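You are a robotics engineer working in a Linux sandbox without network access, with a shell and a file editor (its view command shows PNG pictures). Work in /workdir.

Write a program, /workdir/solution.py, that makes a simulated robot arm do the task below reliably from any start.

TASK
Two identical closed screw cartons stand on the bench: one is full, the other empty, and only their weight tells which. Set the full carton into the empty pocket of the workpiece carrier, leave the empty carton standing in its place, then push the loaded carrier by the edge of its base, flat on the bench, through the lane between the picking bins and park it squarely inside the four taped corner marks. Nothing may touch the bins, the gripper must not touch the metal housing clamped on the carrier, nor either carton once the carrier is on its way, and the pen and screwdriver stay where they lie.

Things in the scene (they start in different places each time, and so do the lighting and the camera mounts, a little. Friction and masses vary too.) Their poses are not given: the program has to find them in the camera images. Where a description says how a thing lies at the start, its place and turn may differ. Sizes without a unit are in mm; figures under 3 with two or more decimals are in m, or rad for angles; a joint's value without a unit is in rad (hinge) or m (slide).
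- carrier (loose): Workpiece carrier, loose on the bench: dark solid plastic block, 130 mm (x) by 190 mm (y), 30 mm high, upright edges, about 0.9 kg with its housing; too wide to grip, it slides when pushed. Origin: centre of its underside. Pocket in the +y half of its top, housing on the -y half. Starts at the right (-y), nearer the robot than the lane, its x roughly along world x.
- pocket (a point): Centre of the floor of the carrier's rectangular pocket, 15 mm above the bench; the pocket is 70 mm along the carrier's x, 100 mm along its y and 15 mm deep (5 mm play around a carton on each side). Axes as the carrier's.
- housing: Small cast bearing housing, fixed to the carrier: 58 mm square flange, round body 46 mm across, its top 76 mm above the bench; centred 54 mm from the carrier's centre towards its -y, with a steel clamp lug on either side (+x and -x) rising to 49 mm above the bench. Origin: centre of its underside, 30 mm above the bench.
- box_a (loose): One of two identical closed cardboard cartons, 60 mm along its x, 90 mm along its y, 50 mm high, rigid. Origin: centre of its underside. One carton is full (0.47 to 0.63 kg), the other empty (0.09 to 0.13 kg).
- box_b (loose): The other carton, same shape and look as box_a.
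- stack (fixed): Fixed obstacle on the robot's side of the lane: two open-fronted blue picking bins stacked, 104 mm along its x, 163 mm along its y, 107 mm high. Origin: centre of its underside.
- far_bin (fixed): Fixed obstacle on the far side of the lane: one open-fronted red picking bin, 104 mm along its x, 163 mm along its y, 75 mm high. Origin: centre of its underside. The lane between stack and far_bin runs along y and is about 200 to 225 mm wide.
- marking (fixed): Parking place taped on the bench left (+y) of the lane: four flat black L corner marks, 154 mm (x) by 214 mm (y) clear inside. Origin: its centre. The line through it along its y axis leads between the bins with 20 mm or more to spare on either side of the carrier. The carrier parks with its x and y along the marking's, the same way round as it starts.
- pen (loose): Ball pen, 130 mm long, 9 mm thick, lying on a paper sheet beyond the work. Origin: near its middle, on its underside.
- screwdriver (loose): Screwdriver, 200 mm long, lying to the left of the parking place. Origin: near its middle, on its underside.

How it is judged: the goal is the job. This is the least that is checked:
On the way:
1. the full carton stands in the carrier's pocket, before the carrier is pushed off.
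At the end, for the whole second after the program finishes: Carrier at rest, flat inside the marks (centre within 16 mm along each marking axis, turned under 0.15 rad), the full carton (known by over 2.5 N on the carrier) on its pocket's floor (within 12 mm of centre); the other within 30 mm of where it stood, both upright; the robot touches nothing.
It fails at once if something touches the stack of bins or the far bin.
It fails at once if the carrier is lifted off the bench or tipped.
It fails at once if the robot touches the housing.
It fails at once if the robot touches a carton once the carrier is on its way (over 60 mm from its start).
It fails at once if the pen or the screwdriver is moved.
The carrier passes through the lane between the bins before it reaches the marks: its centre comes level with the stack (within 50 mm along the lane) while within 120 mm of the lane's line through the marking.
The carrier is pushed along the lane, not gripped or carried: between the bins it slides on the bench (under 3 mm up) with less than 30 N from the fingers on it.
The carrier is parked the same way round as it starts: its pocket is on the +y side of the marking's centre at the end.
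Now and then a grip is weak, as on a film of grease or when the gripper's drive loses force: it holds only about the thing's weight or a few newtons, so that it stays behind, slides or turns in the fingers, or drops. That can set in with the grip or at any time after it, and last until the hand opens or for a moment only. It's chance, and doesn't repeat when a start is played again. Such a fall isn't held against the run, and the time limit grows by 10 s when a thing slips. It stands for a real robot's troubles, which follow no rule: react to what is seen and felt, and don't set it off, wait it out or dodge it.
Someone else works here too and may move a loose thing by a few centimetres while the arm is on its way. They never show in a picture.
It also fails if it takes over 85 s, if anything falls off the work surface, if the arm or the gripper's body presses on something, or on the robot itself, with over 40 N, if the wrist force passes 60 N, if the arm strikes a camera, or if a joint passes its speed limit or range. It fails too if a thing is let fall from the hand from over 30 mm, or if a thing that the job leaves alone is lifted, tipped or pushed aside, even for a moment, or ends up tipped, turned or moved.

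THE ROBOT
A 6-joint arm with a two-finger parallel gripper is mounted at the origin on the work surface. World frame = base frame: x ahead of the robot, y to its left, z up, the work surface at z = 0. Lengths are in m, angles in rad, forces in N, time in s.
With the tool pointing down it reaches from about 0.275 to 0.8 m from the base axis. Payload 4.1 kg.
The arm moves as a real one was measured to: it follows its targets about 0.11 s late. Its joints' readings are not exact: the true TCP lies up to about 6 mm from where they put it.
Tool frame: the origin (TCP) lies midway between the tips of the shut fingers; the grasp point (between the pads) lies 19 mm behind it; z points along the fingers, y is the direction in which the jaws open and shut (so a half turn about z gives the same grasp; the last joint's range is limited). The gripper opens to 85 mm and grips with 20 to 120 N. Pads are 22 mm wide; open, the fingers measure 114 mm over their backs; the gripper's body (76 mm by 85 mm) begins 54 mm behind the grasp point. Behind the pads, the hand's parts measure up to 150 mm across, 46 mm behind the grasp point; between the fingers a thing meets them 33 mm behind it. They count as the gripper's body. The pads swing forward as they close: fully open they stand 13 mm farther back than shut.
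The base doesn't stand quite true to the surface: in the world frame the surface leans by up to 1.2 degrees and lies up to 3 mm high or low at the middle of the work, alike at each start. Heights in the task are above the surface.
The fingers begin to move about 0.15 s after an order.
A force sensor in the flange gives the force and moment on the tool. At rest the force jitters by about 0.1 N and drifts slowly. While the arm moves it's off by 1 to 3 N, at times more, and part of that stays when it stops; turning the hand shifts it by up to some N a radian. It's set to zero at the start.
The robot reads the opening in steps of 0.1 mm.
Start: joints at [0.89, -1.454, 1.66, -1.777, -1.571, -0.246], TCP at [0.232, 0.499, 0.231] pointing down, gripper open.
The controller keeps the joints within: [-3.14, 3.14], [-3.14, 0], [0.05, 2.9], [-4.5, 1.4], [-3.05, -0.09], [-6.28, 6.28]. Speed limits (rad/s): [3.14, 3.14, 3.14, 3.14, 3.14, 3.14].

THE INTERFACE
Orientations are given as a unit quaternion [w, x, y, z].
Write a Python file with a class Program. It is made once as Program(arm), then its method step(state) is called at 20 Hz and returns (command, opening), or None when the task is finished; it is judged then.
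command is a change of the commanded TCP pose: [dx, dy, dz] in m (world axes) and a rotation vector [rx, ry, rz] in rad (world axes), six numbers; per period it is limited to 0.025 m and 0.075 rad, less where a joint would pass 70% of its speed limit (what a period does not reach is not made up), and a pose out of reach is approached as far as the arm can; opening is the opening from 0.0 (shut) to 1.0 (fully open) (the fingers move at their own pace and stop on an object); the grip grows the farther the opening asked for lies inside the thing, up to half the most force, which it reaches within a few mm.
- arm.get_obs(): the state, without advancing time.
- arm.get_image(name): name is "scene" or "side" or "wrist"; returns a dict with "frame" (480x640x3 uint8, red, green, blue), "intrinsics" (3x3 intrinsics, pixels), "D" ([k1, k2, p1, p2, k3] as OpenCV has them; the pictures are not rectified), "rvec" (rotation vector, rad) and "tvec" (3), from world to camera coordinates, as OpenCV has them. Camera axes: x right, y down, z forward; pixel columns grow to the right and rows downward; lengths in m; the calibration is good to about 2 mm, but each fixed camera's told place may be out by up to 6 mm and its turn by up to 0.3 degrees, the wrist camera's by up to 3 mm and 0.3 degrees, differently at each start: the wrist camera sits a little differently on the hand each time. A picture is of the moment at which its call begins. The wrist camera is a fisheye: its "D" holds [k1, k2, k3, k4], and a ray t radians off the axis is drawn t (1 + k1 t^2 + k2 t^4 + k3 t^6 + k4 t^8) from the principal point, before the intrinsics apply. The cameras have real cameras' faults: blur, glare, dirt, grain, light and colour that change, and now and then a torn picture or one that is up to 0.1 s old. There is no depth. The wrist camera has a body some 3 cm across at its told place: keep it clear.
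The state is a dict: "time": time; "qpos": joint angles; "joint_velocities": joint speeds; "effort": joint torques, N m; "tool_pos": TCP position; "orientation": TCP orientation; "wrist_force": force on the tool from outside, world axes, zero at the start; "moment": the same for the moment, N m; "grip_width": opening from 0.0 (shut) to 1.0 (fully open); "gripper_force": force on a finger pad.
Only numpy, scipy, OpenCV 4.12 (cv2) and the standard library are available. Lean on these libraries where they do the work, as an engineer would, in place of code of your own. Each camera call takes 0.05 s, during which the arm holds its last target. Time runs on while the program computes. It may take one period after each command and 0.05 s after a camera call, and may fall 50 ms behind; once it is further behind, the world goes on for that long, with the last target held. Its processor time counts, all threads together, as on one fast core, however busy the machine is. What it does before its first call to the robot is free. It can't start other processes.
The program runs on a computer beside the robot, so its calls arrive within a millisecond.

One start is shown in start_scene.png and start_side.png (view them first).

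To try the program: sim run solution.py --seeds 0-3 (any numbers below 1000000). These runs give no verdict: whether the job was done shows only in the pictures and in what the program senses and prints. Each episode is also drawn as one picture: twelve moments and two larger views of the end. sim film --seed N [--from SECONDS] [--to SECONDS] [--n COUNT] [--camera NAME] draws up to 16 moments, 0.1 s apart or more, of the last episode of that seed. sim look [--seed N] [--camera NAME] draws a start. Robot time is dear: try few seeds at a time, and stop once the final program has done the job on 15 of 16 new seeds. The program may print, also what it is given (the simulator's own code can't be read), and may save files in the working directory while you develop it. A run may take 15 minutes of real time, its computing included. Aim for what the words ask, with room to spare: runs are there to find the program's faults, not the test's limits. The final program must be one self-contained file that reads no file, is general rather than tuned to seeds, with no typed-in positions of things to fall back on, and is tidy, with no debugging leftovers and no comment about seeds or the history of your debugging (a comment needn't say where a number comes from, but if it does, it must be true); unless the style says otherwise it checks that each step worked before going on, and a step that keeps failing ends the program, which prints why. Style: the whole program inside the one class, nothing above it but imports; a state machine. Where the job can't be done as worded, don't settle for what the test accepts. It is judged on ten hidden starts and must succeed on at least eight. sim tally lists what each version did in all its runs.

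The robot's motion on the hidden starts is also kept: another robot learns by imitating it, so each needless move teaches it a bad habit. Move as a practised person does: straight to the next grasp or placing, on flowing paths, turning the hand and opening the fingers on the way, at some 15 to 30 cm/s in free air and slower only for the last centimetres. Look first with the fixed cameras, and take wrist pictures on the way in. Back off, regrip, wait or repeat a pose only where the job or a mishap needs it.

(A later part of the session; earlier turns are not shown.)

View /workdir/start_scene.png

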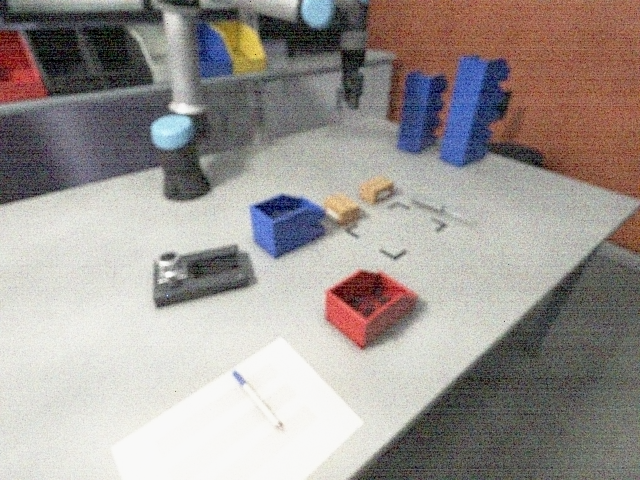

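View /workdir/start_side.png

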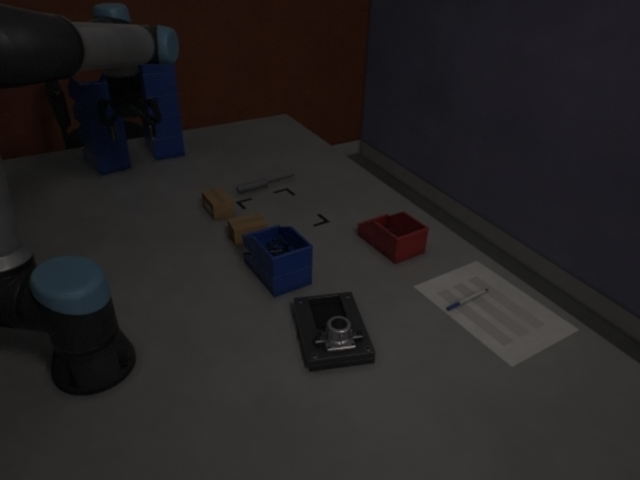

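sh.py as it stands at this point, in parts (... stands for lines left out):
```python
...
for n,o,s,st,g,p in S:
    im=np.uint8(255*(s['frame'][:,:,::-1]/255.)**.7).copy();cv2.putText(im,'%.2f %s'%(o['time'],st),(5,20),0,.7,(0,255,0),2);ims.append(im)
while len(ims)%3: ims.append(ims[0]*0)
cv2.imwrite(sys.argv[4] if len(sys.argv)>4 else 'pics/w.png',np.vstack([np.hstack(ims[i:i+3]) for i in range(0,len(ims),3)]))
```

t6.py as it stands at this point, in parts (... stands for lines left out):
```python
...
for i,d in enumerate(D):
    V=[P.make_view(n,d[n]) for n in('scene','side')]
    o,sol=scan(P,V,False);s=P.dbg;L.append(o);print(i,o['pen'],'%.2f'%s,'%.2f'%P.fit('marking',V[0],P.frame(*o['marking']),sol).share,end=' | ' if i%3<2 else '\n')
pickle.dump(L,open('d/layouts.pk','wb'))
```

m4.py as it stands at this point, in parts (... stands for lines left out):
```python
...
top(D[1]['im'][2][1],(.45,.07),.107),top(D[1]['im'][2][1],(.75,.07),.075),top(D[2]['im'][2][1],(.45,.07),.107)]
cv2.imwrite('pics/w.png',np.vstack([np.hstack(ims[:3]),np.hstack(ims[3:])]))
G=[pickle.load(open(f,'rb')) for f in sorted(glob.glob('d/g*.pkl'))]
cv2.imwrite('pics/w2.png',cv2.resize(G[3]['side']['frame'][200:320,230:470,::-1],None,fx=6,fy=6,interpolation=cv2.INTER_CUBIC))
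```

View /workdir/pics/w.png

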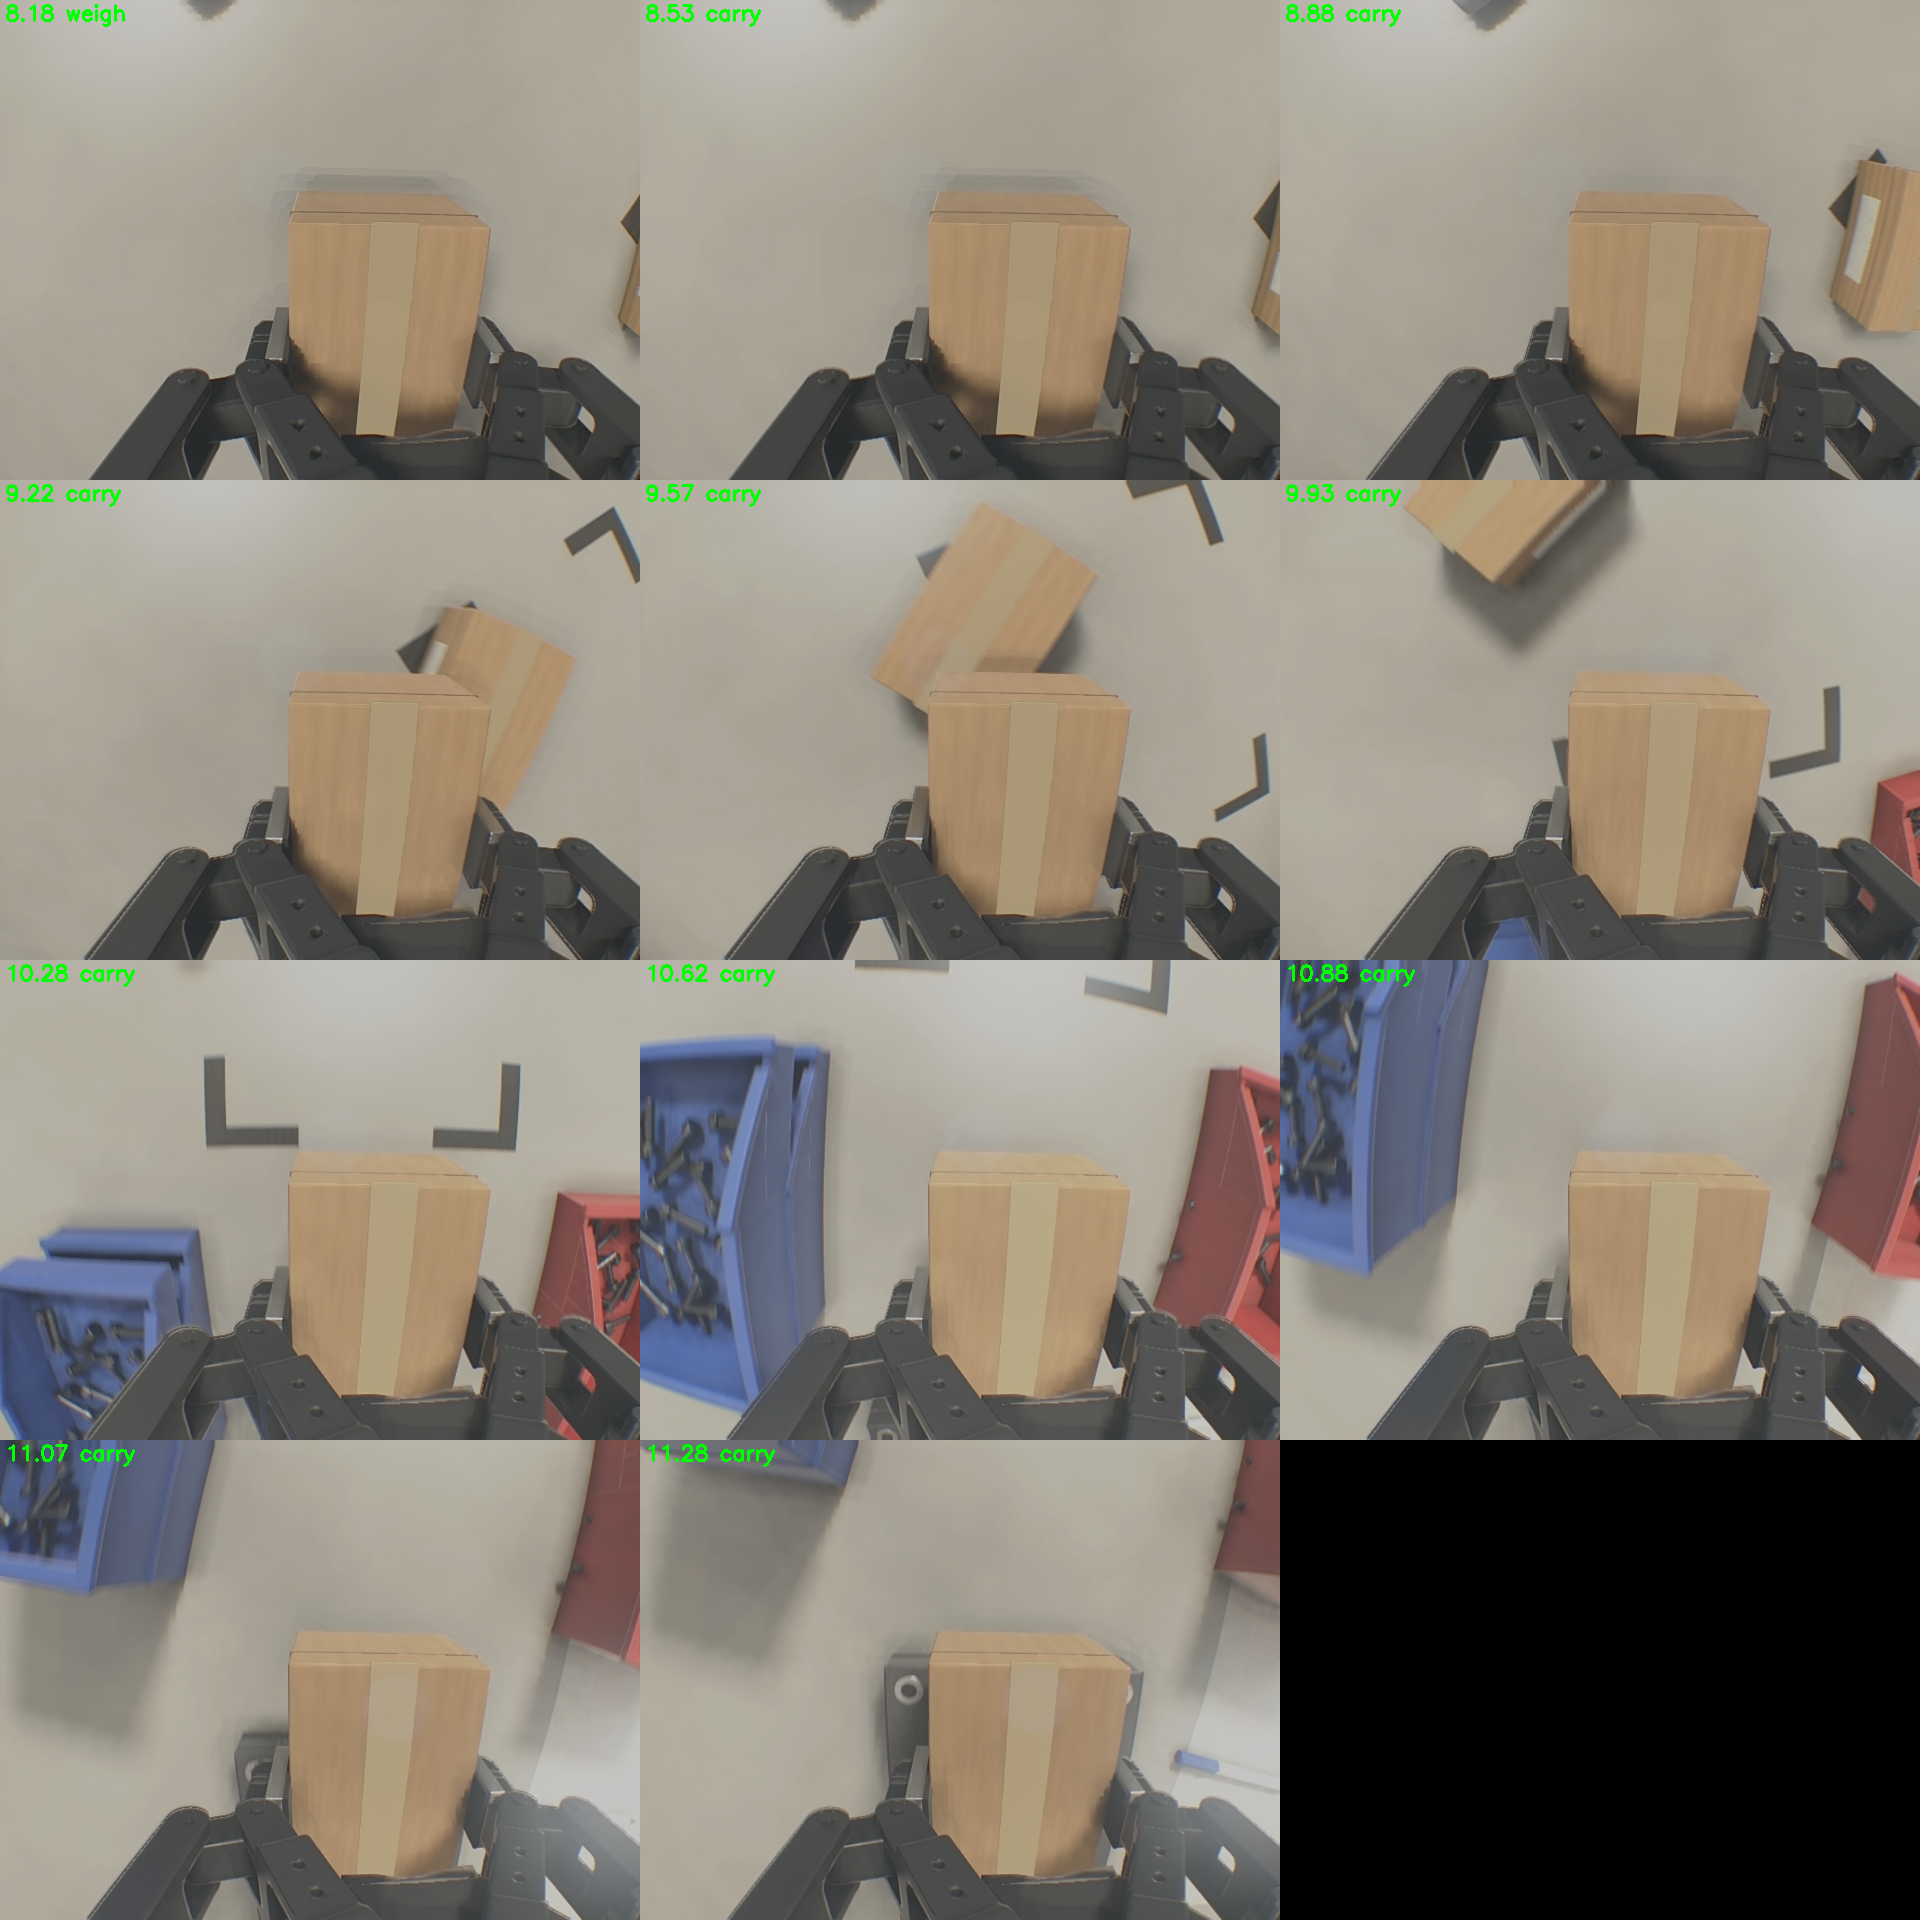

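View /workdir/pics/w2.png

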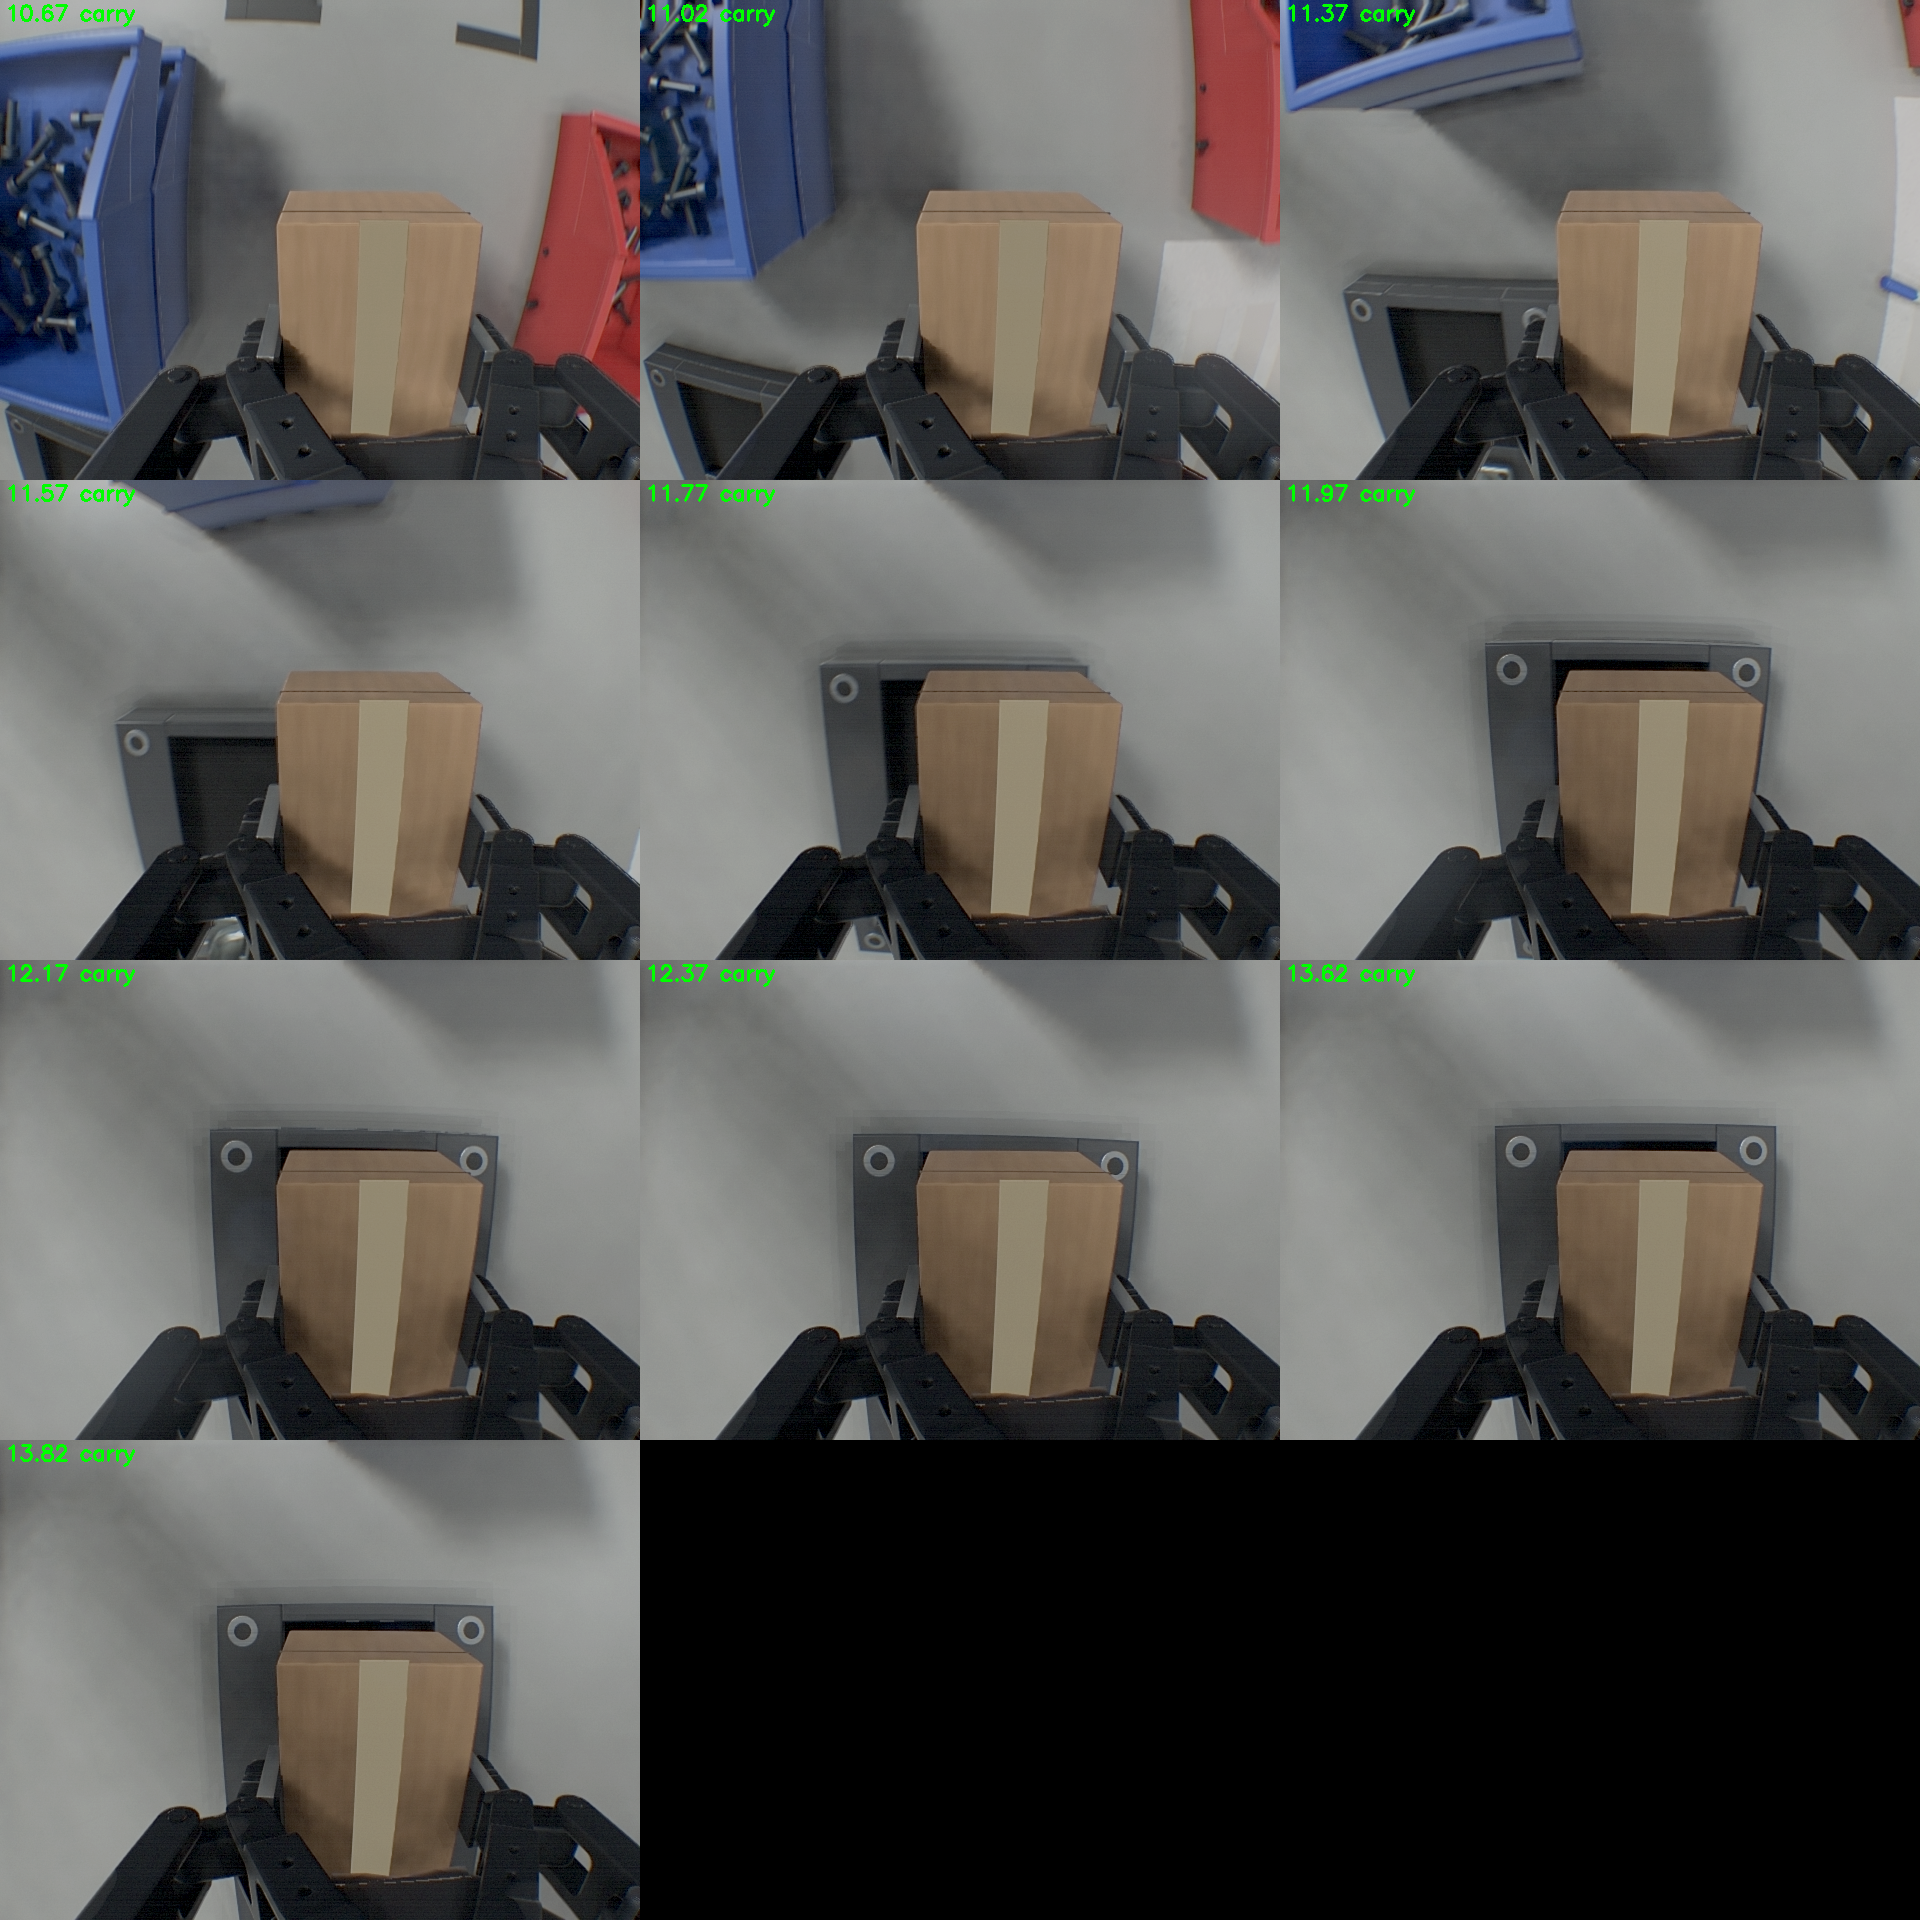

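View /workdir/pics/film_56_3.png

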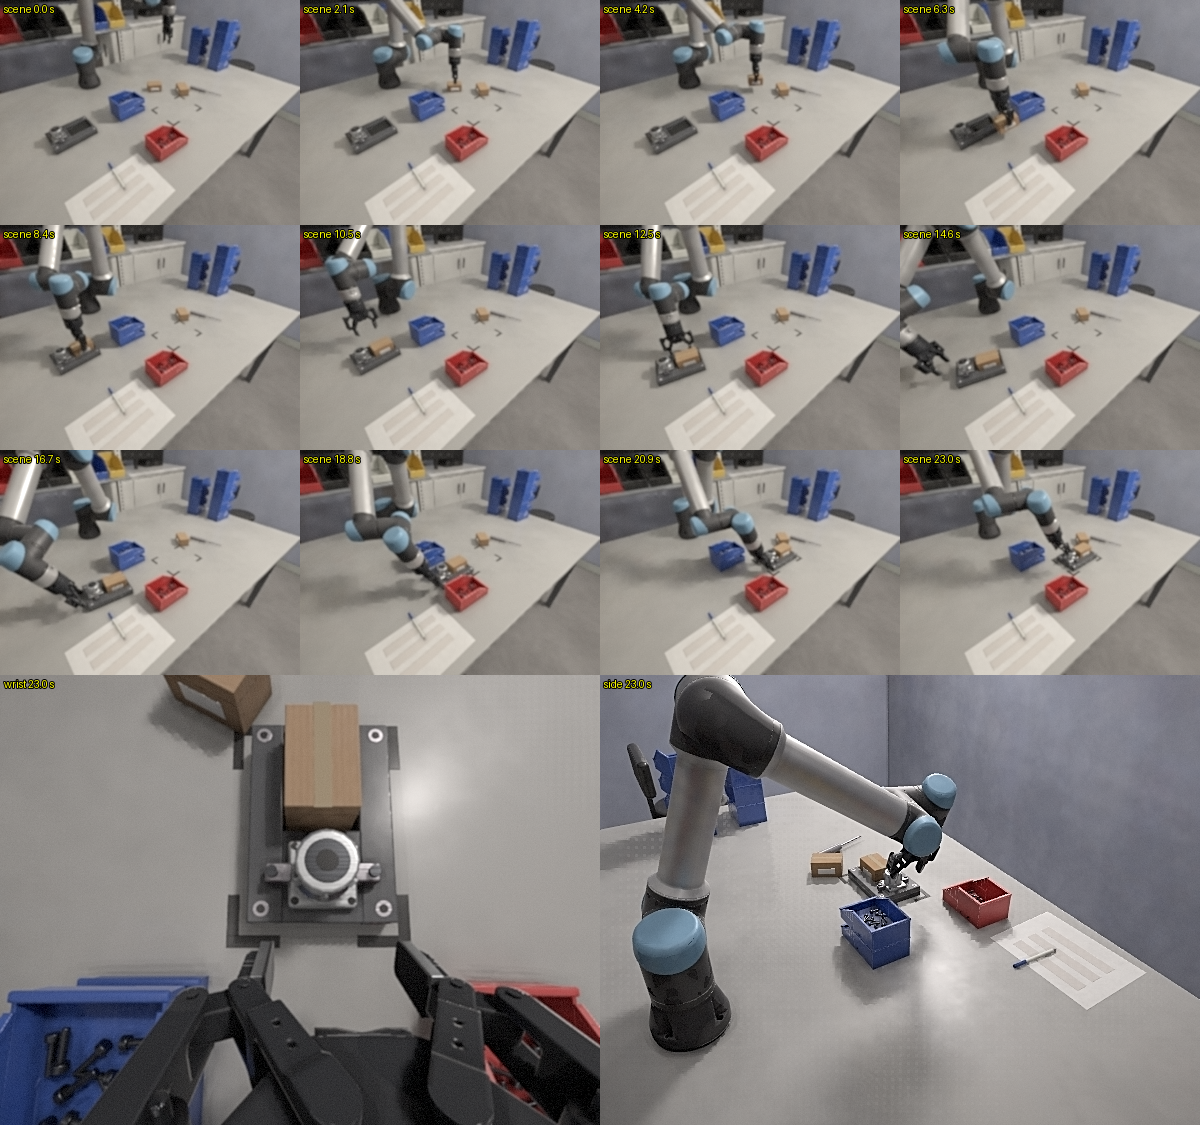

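```bash
cd /workdir; sim tally; python3 - <<'E'
s=open('src/vision.py').read()
s=s.replace('''        if not fisheye:
            image = cv2.medianBlur(cv2.undistort(image, shot["intrinsics"], shot["D"]), 3)
        image = cv2.GaussianBlur(image.astype(np.float32), (0, 0), 1.0 if fisheye else 0.7)
''','''        if not fisheye:
            image = cv2.undistort(image, shot["intrinsics"], shot["D"])
        image = cv2.medianBlur(image, 5 if fisheye else 3)  # removes grain and hairline seams
        image = cv2.GaussianBlur(image.astype(np.float32), (0, 0), 0.9 if fisheye else 0.7)
''')
s=s.replace('''            "carton": model(block(45, 30, 50), 50, [(-45, -30, 0), (45, 30, 50)], (0.4, 1, 1), "card", 4),
''','''            "carton": model(block(45, 30, 50) + tape, 50, [(-45, -30, 0), (45, 30, 50)], (0.4, 1, 1), "card", 4),
''').replace('''        signs = [''','''        tape = [[(-45, y, 50.2), (45, y, 50.2)] for y in (-7, 7)]
        signs = [''')
s=s.replace('''            "stack": picking''','''            "screwdriver": model([rect(46, 13, 13)], 13, [], (1, 0, 0), "dark"),  # its handle
            "stack": picking''')
# search returns several candidates
s=s.replace('''        best = (-np.inf, None)
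''','''        found = []
''').replace('''            if score > best[0]:
                best = (score, np.array([*(low + cell * np.array(spot)), yaw]))
        return best
''','''            found.append((score, np.array([*(low + cell * np.array(spot)), yaw])))
        return sorted(found, key=lambda match: -match[0])
''').replace('"""Best planar pose in a region, by matching the outline and colour of a thing\'s top from above."""','"""Match the outline and colour of a thing\'s top from above: (score, pose) for each yaw, best first."""')
s=s.replace('score, pose = self.search(kind, views, low, high, yaws, solids, avoid=avoid)','score, pose = self.search(kind, views, low, high, yaws, solids, avoid=avoid)[0]')
s=s.replace('result = SimpleNamespace(T=T, share=0.0, slack=np.inf)','result = SimpleNamespace(T=T, share=0.0, count=0, slack=np.inf)')
s=s.replace('''        return SimpleNamespace(T=T, share=np.mean(weight > 0.35), slack=np.linalg.eigvalsh(normal)[0] ** -0.5)''','''        return SimpleNamespace(T=T, share=np.mean(weight > 0.35), count=np.sum(weight > 0.35),
                               slack=np.linalg.eigvalsh(normal)[0] ** -0.5)''')
s=s.replace("Gives the pose, the share of the visible","Gives the pose, the share and count of the visible")
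open('src/vision.py','w').write(s)
E
cat src/head0.py src/vision.py > vis0.py; sh build.sh
cat > t7.py <<'E'
import pickle,glob,cv2,numpy as np,time,sys
from dev import Program
from t1 import draw,scan
np.set_printoptions(precision=4,suppress=True,linewidth=160)
P=Program.__new__(Program);P.models=P.build_models();P.bench=P.plane(*P.BENCH_FELT)
ims=[]
for r in('r33825','r79713','r63514','r16213'):
    d=pickle.load(open(f'd/{r}.pkl','rb'));print(r);k=0
    for n,o,s,st,g,p in d['shots']:
        if g is None or n!='wrist': continue
        k+=1
        if k>14: break
        P.obs=o;t=time.process_time();v=P.make_view(n,s);t=time.process_time()-t;H=P.hand();v.solids=P.hand_solids(H,o['grip_width'])
        T0=H@P.frame(z=-.0195)
        a=P.fit('carton',v,T0,free=(0,1,2),reach=16);b=P.fit('carton',v,a.T,free=(0,1,2,4),reach=5)
        print('%.2f'%o['time'],P.unframe(np.linalg.inv(H)@a.T)[[0,1,3]],'%.2f'%a.share,P.unframe(np.linalg.inv(H)@b.T)[[0,1,3,4]],'%.2f %.4f'%(b.share,b.slack),'%.0fms'%(t*1e3))
        if k==3:
            img=cv2.resize(s['frame'][:,:,::-1],None,fx=2,fy=2);draw(P,img,v,'carton',a.T);ims.append(img[340:900,500:1020])
cv2.imwrite('pics/w.png',np.hstack(ims))
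D=[pickle.load(open(f,'rb')) for f in sorted(glob.glob('d/g*.pkl'))]+[pickle.load(open(f,'rb'))['fixed'] for f in sorted(glob.glob('d/p*.pkl'))]
ims=[];L=[]
for i,d in enumerate(D):
    V=[P.make_view(n,d[n]) for n in('scene','side')];o,sol=scan(P,V,False);m=o['marking']
    sc,q=P.search('screwdriver',V,m[:2]+(-.22,.12),m[:2]+(.06,.4),np.arange(-.9,.91,.15),sol)[0];o['screwdriver']=q;L.append(o)
    print(i,'%.2f'%sc,P.relative(m,q).round(2),'yaws %.2f %.2f %.2f'%(m[2],o['stack'][2],o['far_bin'][2]),end=' | ' if i%2<1 else '\n')
    img=d['scene']['frame'][:,:,::-1];img=np.uint8(np.clip(img*(140/np.median(img[200:])),0,255));img=cv2.resize(img,None,fx=1.6,fy=1.6);v=V[0]
    for k in ('screwdriver','marking','a','b'): draw(P,img,v,'carton' if k in 'ab' else k,P.frame(*o[k]),sol,1.6)
    ims.append(cv2.getRectSubPix(img,(270,190),tuple(P.project(v,np.array([[m[0]-.04,m[1]+.05,0]]))[0]*1.6)))
pickle.dump(L,open('d/layouts.pk','wb'))
ims+=[ims[0]*0]*4
cv2.imwrite('pics/w2.png',np.vstack([np.hstack(ims[j*7:j*7+7]) for j in range(8)]))
E
OMP_NUM_THREADS=1 python3 t7.py
```

View /workdir/pics/w.png

View /workdir/pics/w2.png

```text
version 1, grab.py: 12 runs, on seeds 0-11; peak wrist force 0 N, highest fall 0 mm, largest shift of a thing to be left alone 0 mm
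version 2, probe.py: 4 runs, on seeds 20-23; peak wrist force 51 N, highest fall 0 mm, largest shift of a thing to be left alone 0 mm
version 3, grab.py: 36 runs, on seeds 30-65; peak wrist force 0 N, highest fall 0 mm, largest shift of a thing to be left alone 0 mm
version 4, dev.py: 4 runs, on seeds 0-3; peak wrist force 25 N, highest fall 0 mm, largest shift of a thing to be left alone 0 mm
The program as it stands hasn't run.
r33825
2.92 [ 0.0002  0.0025 -0.0204] 0.95 [ 0.0001  0.0025 -0.0202 -0.0053] 0.94 0.0003 8ms
3.62 [ 0.0002  0.0025 -0.0206] 0.95 [ 0.0001  0.0025 -0.0204 -0.0029] 0.96 0.0003 5ms
7.47 [ 0.      0.0024 -0.0207] 0.96 [-0.0001  0.0025 -0.0201 -0.0075] 0.96 0.0003 5ms
8.22 [-0.      0.0025 -0.0207] 0.96 [-0.0001  0.0025 -0.0202 -0.0079] 0.95 0.0003 5ms
8.57 [-0.      0.0025 -0.0207] 0.96 [-0.0001  0.0025 -0.0201 -0.0089] 0.95 0.0003 5ms
8.92 [-0.0001  0.0025 -0.0207] 0.93 [-0.0003  0.0025 -0.0201 -0.0109] 0.96 0.0003 3ms
9.27 [ 0.0001  0.0026 -0.02  ] 0.95 [-0.0001  0.0026 -0.0198 -0.0101] 0.95 0.0003 5ms
9.62 [-0.0002  0.0025 -0.0207] 0.94 [-0.0003  0.0025 -0.0202 -0.0076] 0.95 0.0003 3ms
9.97 [-0.0002  0.0024 -0.0209] 0.94 [-0.0003  0.0025 -0.0206 -0.0067] 0.95 0.0003 5ms
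10.32 [-0.0001  0.0024 -0.0209] 0.96 [-0.0002  0.0024 -0.0206 -0.0075] 0.96 0.0003 3ms
10.67 [-0.0028  0.0022 -0.0195] 0.49 [-0.0032  0.0022 -0.0176 -0.0836] 0.55 0.0005 5ms
11.02 [ 0.0049 -0.0027 -0.0193] 0.33 [ 0.0046 -0.0027 -0.0169 -0.128 ] 0.50 0.0005 3ms
11.37 [ 0.0003  0.0027 -0.0198] 0.97 [ 0.0003  0.0027 -0.0197 -0.002 ] 0.96 0.0003 4ms
11.57 [ 0.      0.0026 -0.0201] 0.93 [-0.0002  0.0026 -0.0198 -0.0086] 0.93 0.0003 3ms
r79713
3.48 [-0.0004  0.0002 -0.0218] 0.89 [-0.0005  0.0002 -0.0216 -0.0055] 0.91 0.0003 6ms
4.17 [-0.0004  0.0002 -0.0219] 0.90 [-0.0005  0.0001 -0.0219 -0.0043] 0.93 0.0003 4ms
7.47 [-0.0011 -0.0005 -0.0223] 0.87 [-0.0011 -0.0006 -0.0222 -0.0063] 0.91 0.0003 5ms
8.18 [-0.001  -0.0005 -0.0224] 0.89 [-0.0011 -0.0005 -0.0223 -0.0059] 0.92 0.0003 5ms
8.53 [-0.0011 -0.0005 -0.0224] 0.87 [-0.0012 -0.0005 -0.0222 -0.0067] 0.92 0.0003 4ms
8.88 [ 0.0072  0.0025 -0.0039] 0.15 [ 0.0071  0.0025 -0.003  -0.0165] 0.19 0.0006 4ms
9.22 [-0.001  -0.0005 -0.022 ] 0.80 [-0.0009 -0.0005 -0.0221  0.0011] 0.81 0.0004 4ms
9.57 [-0.0011 -0.0004 -0.0214] 0.77 [-0.0007 -0.0004 -0.0219  0.0182] 0.86 0.0003 4ms
9.93 [-0.0012 -0.0004 -0.0214] 0.84 [-0.0008 -0.0004 -0.0218  0.0153] 0.88 0.0003 5ms
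10.28 [-0.0012 -0.0003 -0.0212] 0.86 [-0.0009 -0.0004 -0.0216  0.0139] 0.92 0.0003 5ms
10.62 [-0.0013 -0.0003 -0.0212] 0.87 [-0.0008 -0.0004 -0.0217  0.0134] 0.97 0.0003 4ms
10.88 [-0.0013 -0.0003 -0.0212] 0.87 [-0.0008 -0.0004 -0.0217  0.0137] 0.97 0.0003 4ms
11.07 [-0.0012 -0.0004 -0.0213] 0.89 [-0.0008 -0.0004 -0.0218  0.0128] 0.96 0.0003 4ms
11.28 [-0.0011 -0.0004 -0.021 ] 0.90 [-0.0007 -0.0004 -0.0215  0.0122] 0.97 0.0003 4ms
r63514
2.97 [-0.0001 -0.0007 -0.0211] 0.89 [-0.0001 -0.0008 -0.0211 -0.0013] 0.91 0.0003 4ms
3.67 [-0.0002 -0.0008 -0.0211] 0.89 [-0.0001 -0.0008 -0.0212  0.0001] 0.90 0.0003 3ms
6.82 [-0.0002 -0.0005 -0.0213] 0.91 [-0.0004 -0.0005 -0.0209 -0.008 ] 0.90 0.0003 3ms
7.52 [-0.0002 -0.0005 -0.0214] 0.89 [-0.0004 -0.0005 -0.0211 -0.0075] 0.90 0.0003 3ms
7.87 [-0.0016 -0.0006 -0.0402] 0.93 [-0.0018 -0.0006 -0.0399 -0.0068] 0.93 0.0004 3ms
r16213
2.88 [ 0.0004  0.0003 -0.0206] 0.93 [ 0.0002  0.0003 -0.0203 -0.0083] 0.94 0.0003 4ms
3.58 [ 0.0004  0.0003 -0.0206] 0.93 [ 0.0002  0.0003 -0.0203 -0.0085] 0.95 0.0003 3ms
3.92 [ 0.0004  0.0003 -0.0206] 0.95 [ 0.0002  0.0003 -0.0202 -0.0088] 0.95 0.0003 3ms
4.28 [-0.0009 -0.0047 -0.0258] 0.29 [-0.0017 -0.0058 -0.0299  0.0002] 0.29 0.0010 3ms
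4.62 [ 0.0004  0.0003 -0.0205] 0.94 [ 0.0002  0.0004 -0.0201 -0.0097] 0.94 0.0003 3ms
4.97 [ 0.0004  0.0003 -0.0206] 0.93 [ 0.0002  0.0004 -0.0202 -0.0102] 0.94 0.0003 3ms
5.33 [ 0.0004  0.0004 -0.0205] 0.90 [ 0.0002  0.0004 -0.02   -0.0116] 0.94 0.0003 3ms
5.67 [ 0.0004  0.0004 -0.0198] 0.90 [ 0.0003  0.0004 -0.0195 -0.0113] 0.95 0.0003 3ms
6.03 [ 0.0004  0.0004 -0.0198] 0.90 [ 0.0003  0.0004 -0.0196 -0.0103] 0.92 0.0003 3ms
6.38 [ 0.0004  0.0004 -0.0203] 0.93 [ 0.0003  0.0004 -0.0199 -0.0105] 0.94 0.0003 3ms
6.58 [ 0.0005  0.0004 -0.0201] 0.92 [ 0.0003  0.0004 -0.0199 -0.0099] 0.93 0.0003 3ms
6.78 [ 0.0008  0.0005 -0.0196] 0.84 [ 0.0008  0.0005 -0.0197  0.0007] 0.85 0.0003 3ms
6.97 [ 0.0012  0.0006 -0.0189] 0.85 [ 0.0013  0.0006 -0.0189  0.0045] 0.83 0.0003 3ms
0 0.73 [-0.09  0.33 -0.06] yaws -0.09 -0.07 -0.12 | 1 0.65 [-0.04  0.24  0.43] yaws 0.02 0.01 -0.00
2 0.31 [-0.02  0.34 -0.23] yaws 0.08 0.07 0.07 | 3 0.51 [-0.14  0.24  0.12] yaws -0.12 -0.08 -0.08
4 0.61 [-0.1   0.25  0.08] yaws -0.08 -0.07 -0.11 | 5 0.78 [-0.17  0.15 -0.24] yaws -0.06 -0.03 -0.09
6 0.31 [-0.07  0.16  0.75] yaws 0.00 -0.02 -0.04 | 7 0.31 [-0.13  0.15  0.06] yaws -0.06 -0.04 -0.01
8 0.10 [-0.06  0.21 -0.34] yaws 0.04 0.05 0.05 | 9 0.78 [-0.08  0.17  0.37] yaws -0.07 -0.06 -0.05
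10 0.67 [-0.1   0.16  0.13] yaws 0.02 0.06 0.07 | 11 0.22 [-0.11  0.23  0.08] yaws -0.08 -0.08 -0.09
12 0.33 [-0.09  0.39  0.27] yaws 0.03 -0.00 -0.04 | 13 0.36 [-0.07  0.24 -0.34] yaws 0.04 0.03 0.05
14 0.23 [-0.15  0.19 -0.82] yaws -0.08 -0.05 -0.09 | 15 0.43 [-0.    0.29 -0.38] yaws 0.08 0.05 0.03
16 0.85 [-0.02  0.14 -0.12] yaws -0.03 -0.01 -0.04 | 17 0.53 [-0.04  0.16 -0.34] yaws 0.04 0.02 0.06
18 0.51 [-0.1   0.16 -0.38] yaws -0.07 -0.07 -0.02 | 19 0.50 [-0.11  0.24 -0.06] yaws 0.06 0.08 0.13
20 0.27 [-0.    0.25 -0.06] yaws 0.06 0.08 0.13 | 21 0.57 [-0.08  0.17 -0.16] yaws 0.01 0.07 0.05
22 0.15 [-0.06  0.25 -0.08] yaws 0.08 0.08 0.09 | 23 0.78 [-0.14  0.24  0.1 ] yaws -0.10 -0.08 -0.12
24 -0.32 [ 0.06  0.12 -0.97] yaws 0.07 0.09 0.08 | 25 0.21 [-0.1  0.2  0.5] yaws -0.05 -0.07 -0.06
26 0.15 [-0.1   0.34 -0.12] yaws -0.03 -0.03 -0.03 | 27 0.52 [-0.02  0.22  0.22] yaws 0.08 0.08 0.08
28 0.68 [-0.11  0.23 -0.27] yaws -0.03 -0.03 -0.03 | 29 0.88 [-0.05  0.21  0.01] yaws -0.01 -0.03 0.01
30 0.33 [-0.06  0.15 -0.06] yaws 0.06 0.05 0.04 | 31 0.92 [-0.06  0.26 -0.33] yaws 0.03 0.01 0.06
32 0.63 [-0.06  0.15 -0.08] yaws 0.08 0.05 0.03 | 33 0.31 [-0.14  0.24  0.09] yaws -0.09 -0.09 -0.10
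34 0.52 [-0.19  0.13  0.37] yaws -0.07 -0.05 -0.06 | 35 0.20 [-0.13  0.33  0.03] yaws -0.03 -0.04 -0.06
36 0.80 [-0.07  0.25 -0.15] yaws -0.00 -0.01 -0.02 | 37 0.45 [-0.05  0.12  0.19] yaws -0.04 -0.01 -0.01
38 0.62 [-0.1   0.19 -0.02] yaws 0.02 0.01 -0.03 | 39 0.20 [-0.01  0.26 -0.02] yaws 0.02 0.02 -0.01
40 0.62 [-0.03  0.21  0.1 ] yaws 0.05 0.04 0.01 | 41 0.36 [-0.1   0.3   0.07] yaws -0.07 -0.07 0.00
42 0.45 [-0.17  0.38 -0.13] yaws -0.02 -0.02 0.01 | 43 0.30 [-0.06  0.18  0.25] yaws 0.05 0.04 0.00
44 0.46 [-0.1   0.33 -0.02] yaws 0.02 0.02 0.04 | 45 0.27 [-0.07  0.16 -0.23] yaws 0.08 0.07 0.07
46 0.81 [-0.05  0.14 -0.27] yaws -0.03 -0.03 -0.04 | 47 0.39 [-0.06  0.38 -0.44] yaws -0.01 0.01 0.02
48 0.32 [-0.07  0.29 -0.29] yaws -0.01 0.00 0.04 | 49 0.17 [-0.11  0.2   0.08] yaws -0.08 -0.08 -0.07
50 0.30 [-0.14  0.16  0.06] yaws -0.06 -0.07 -0.11 | 51 0.89 [-0.09  0.25 -0.3 ] yaws -0.00 0.02 0.05
```

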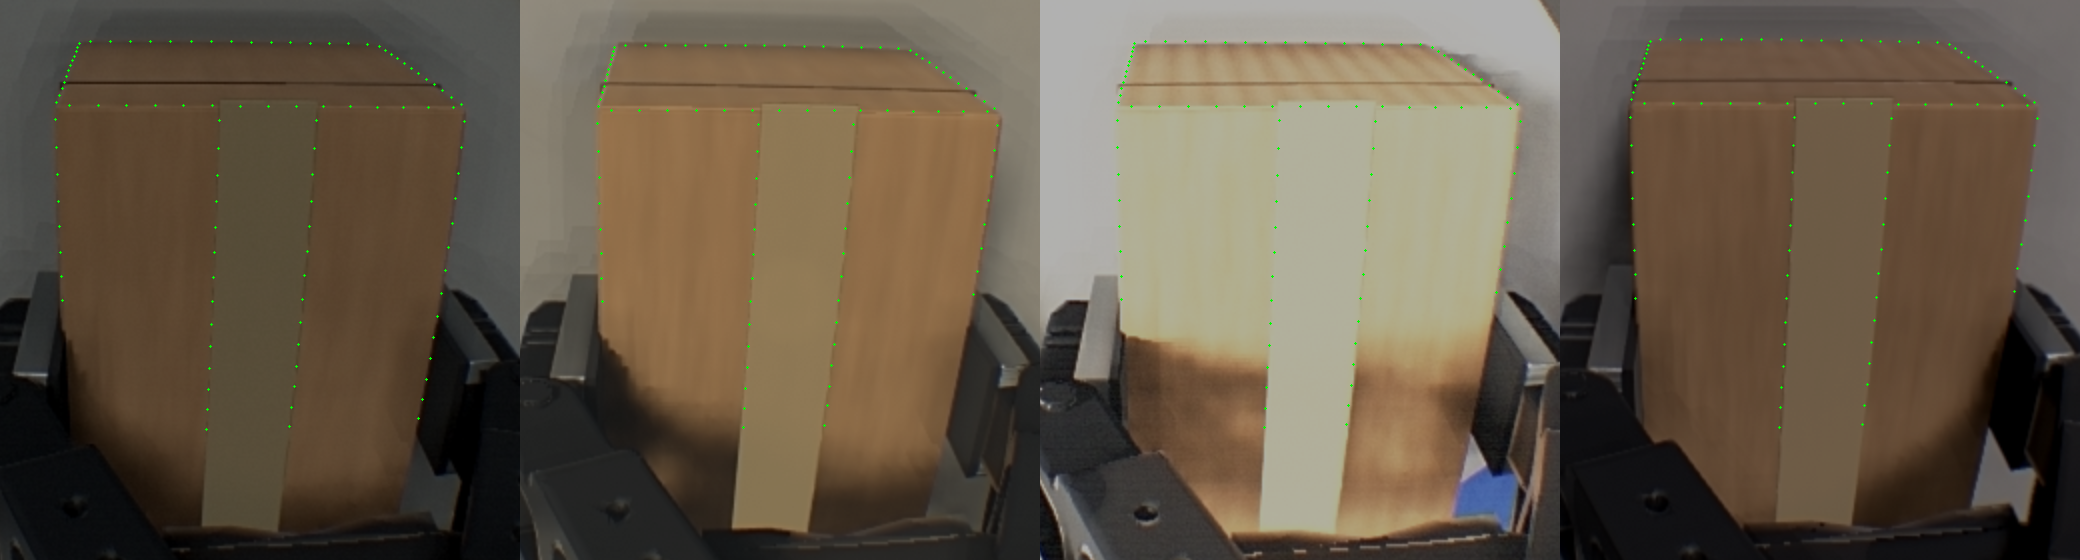

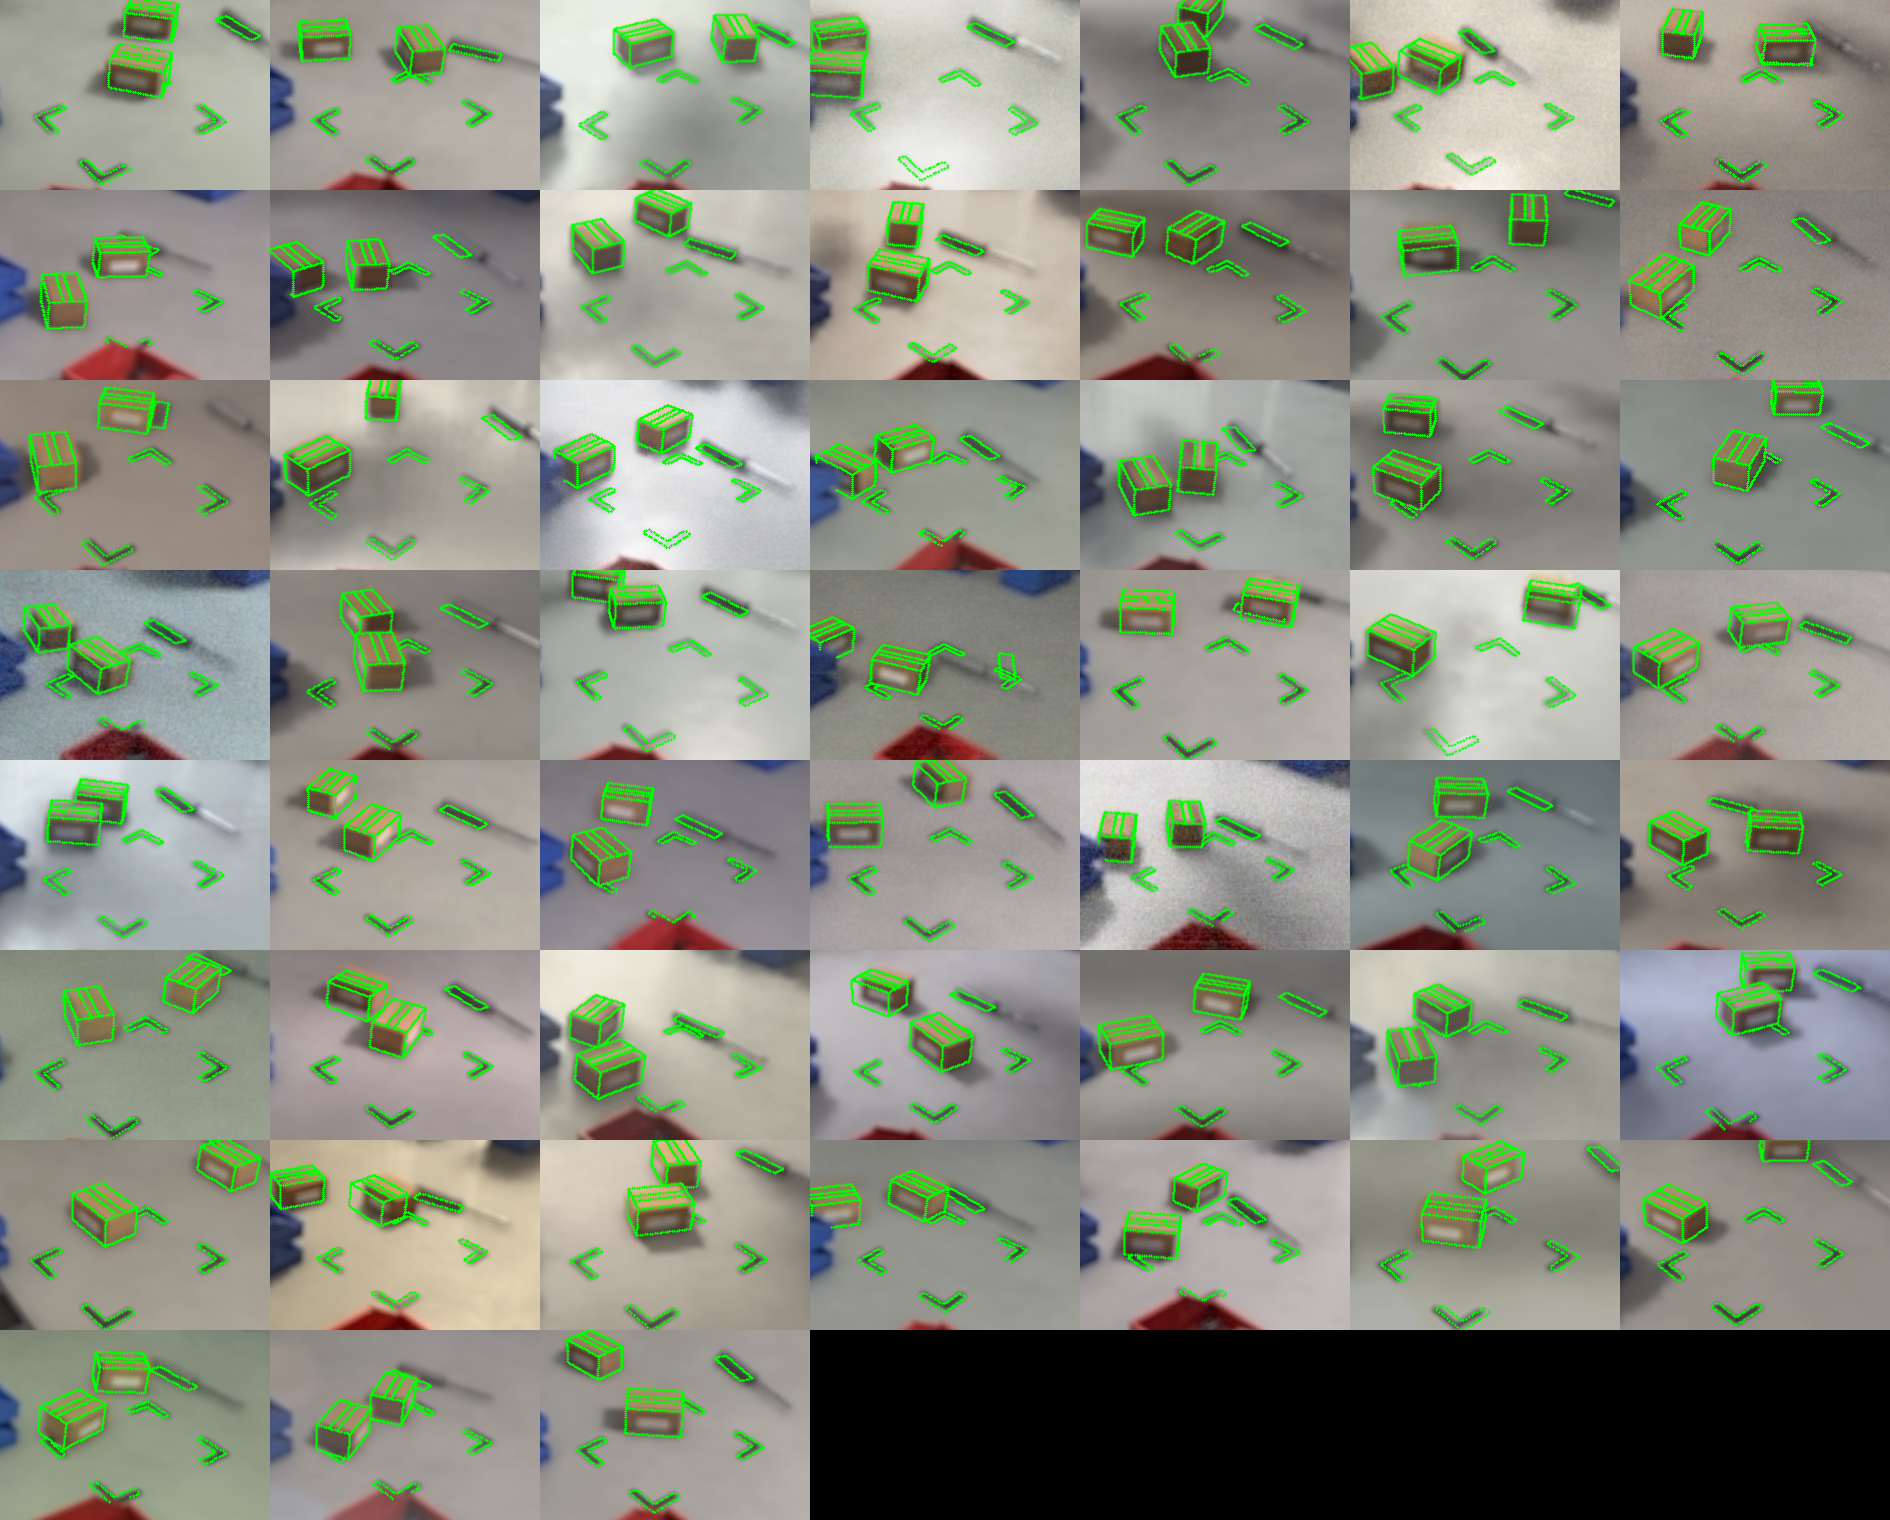

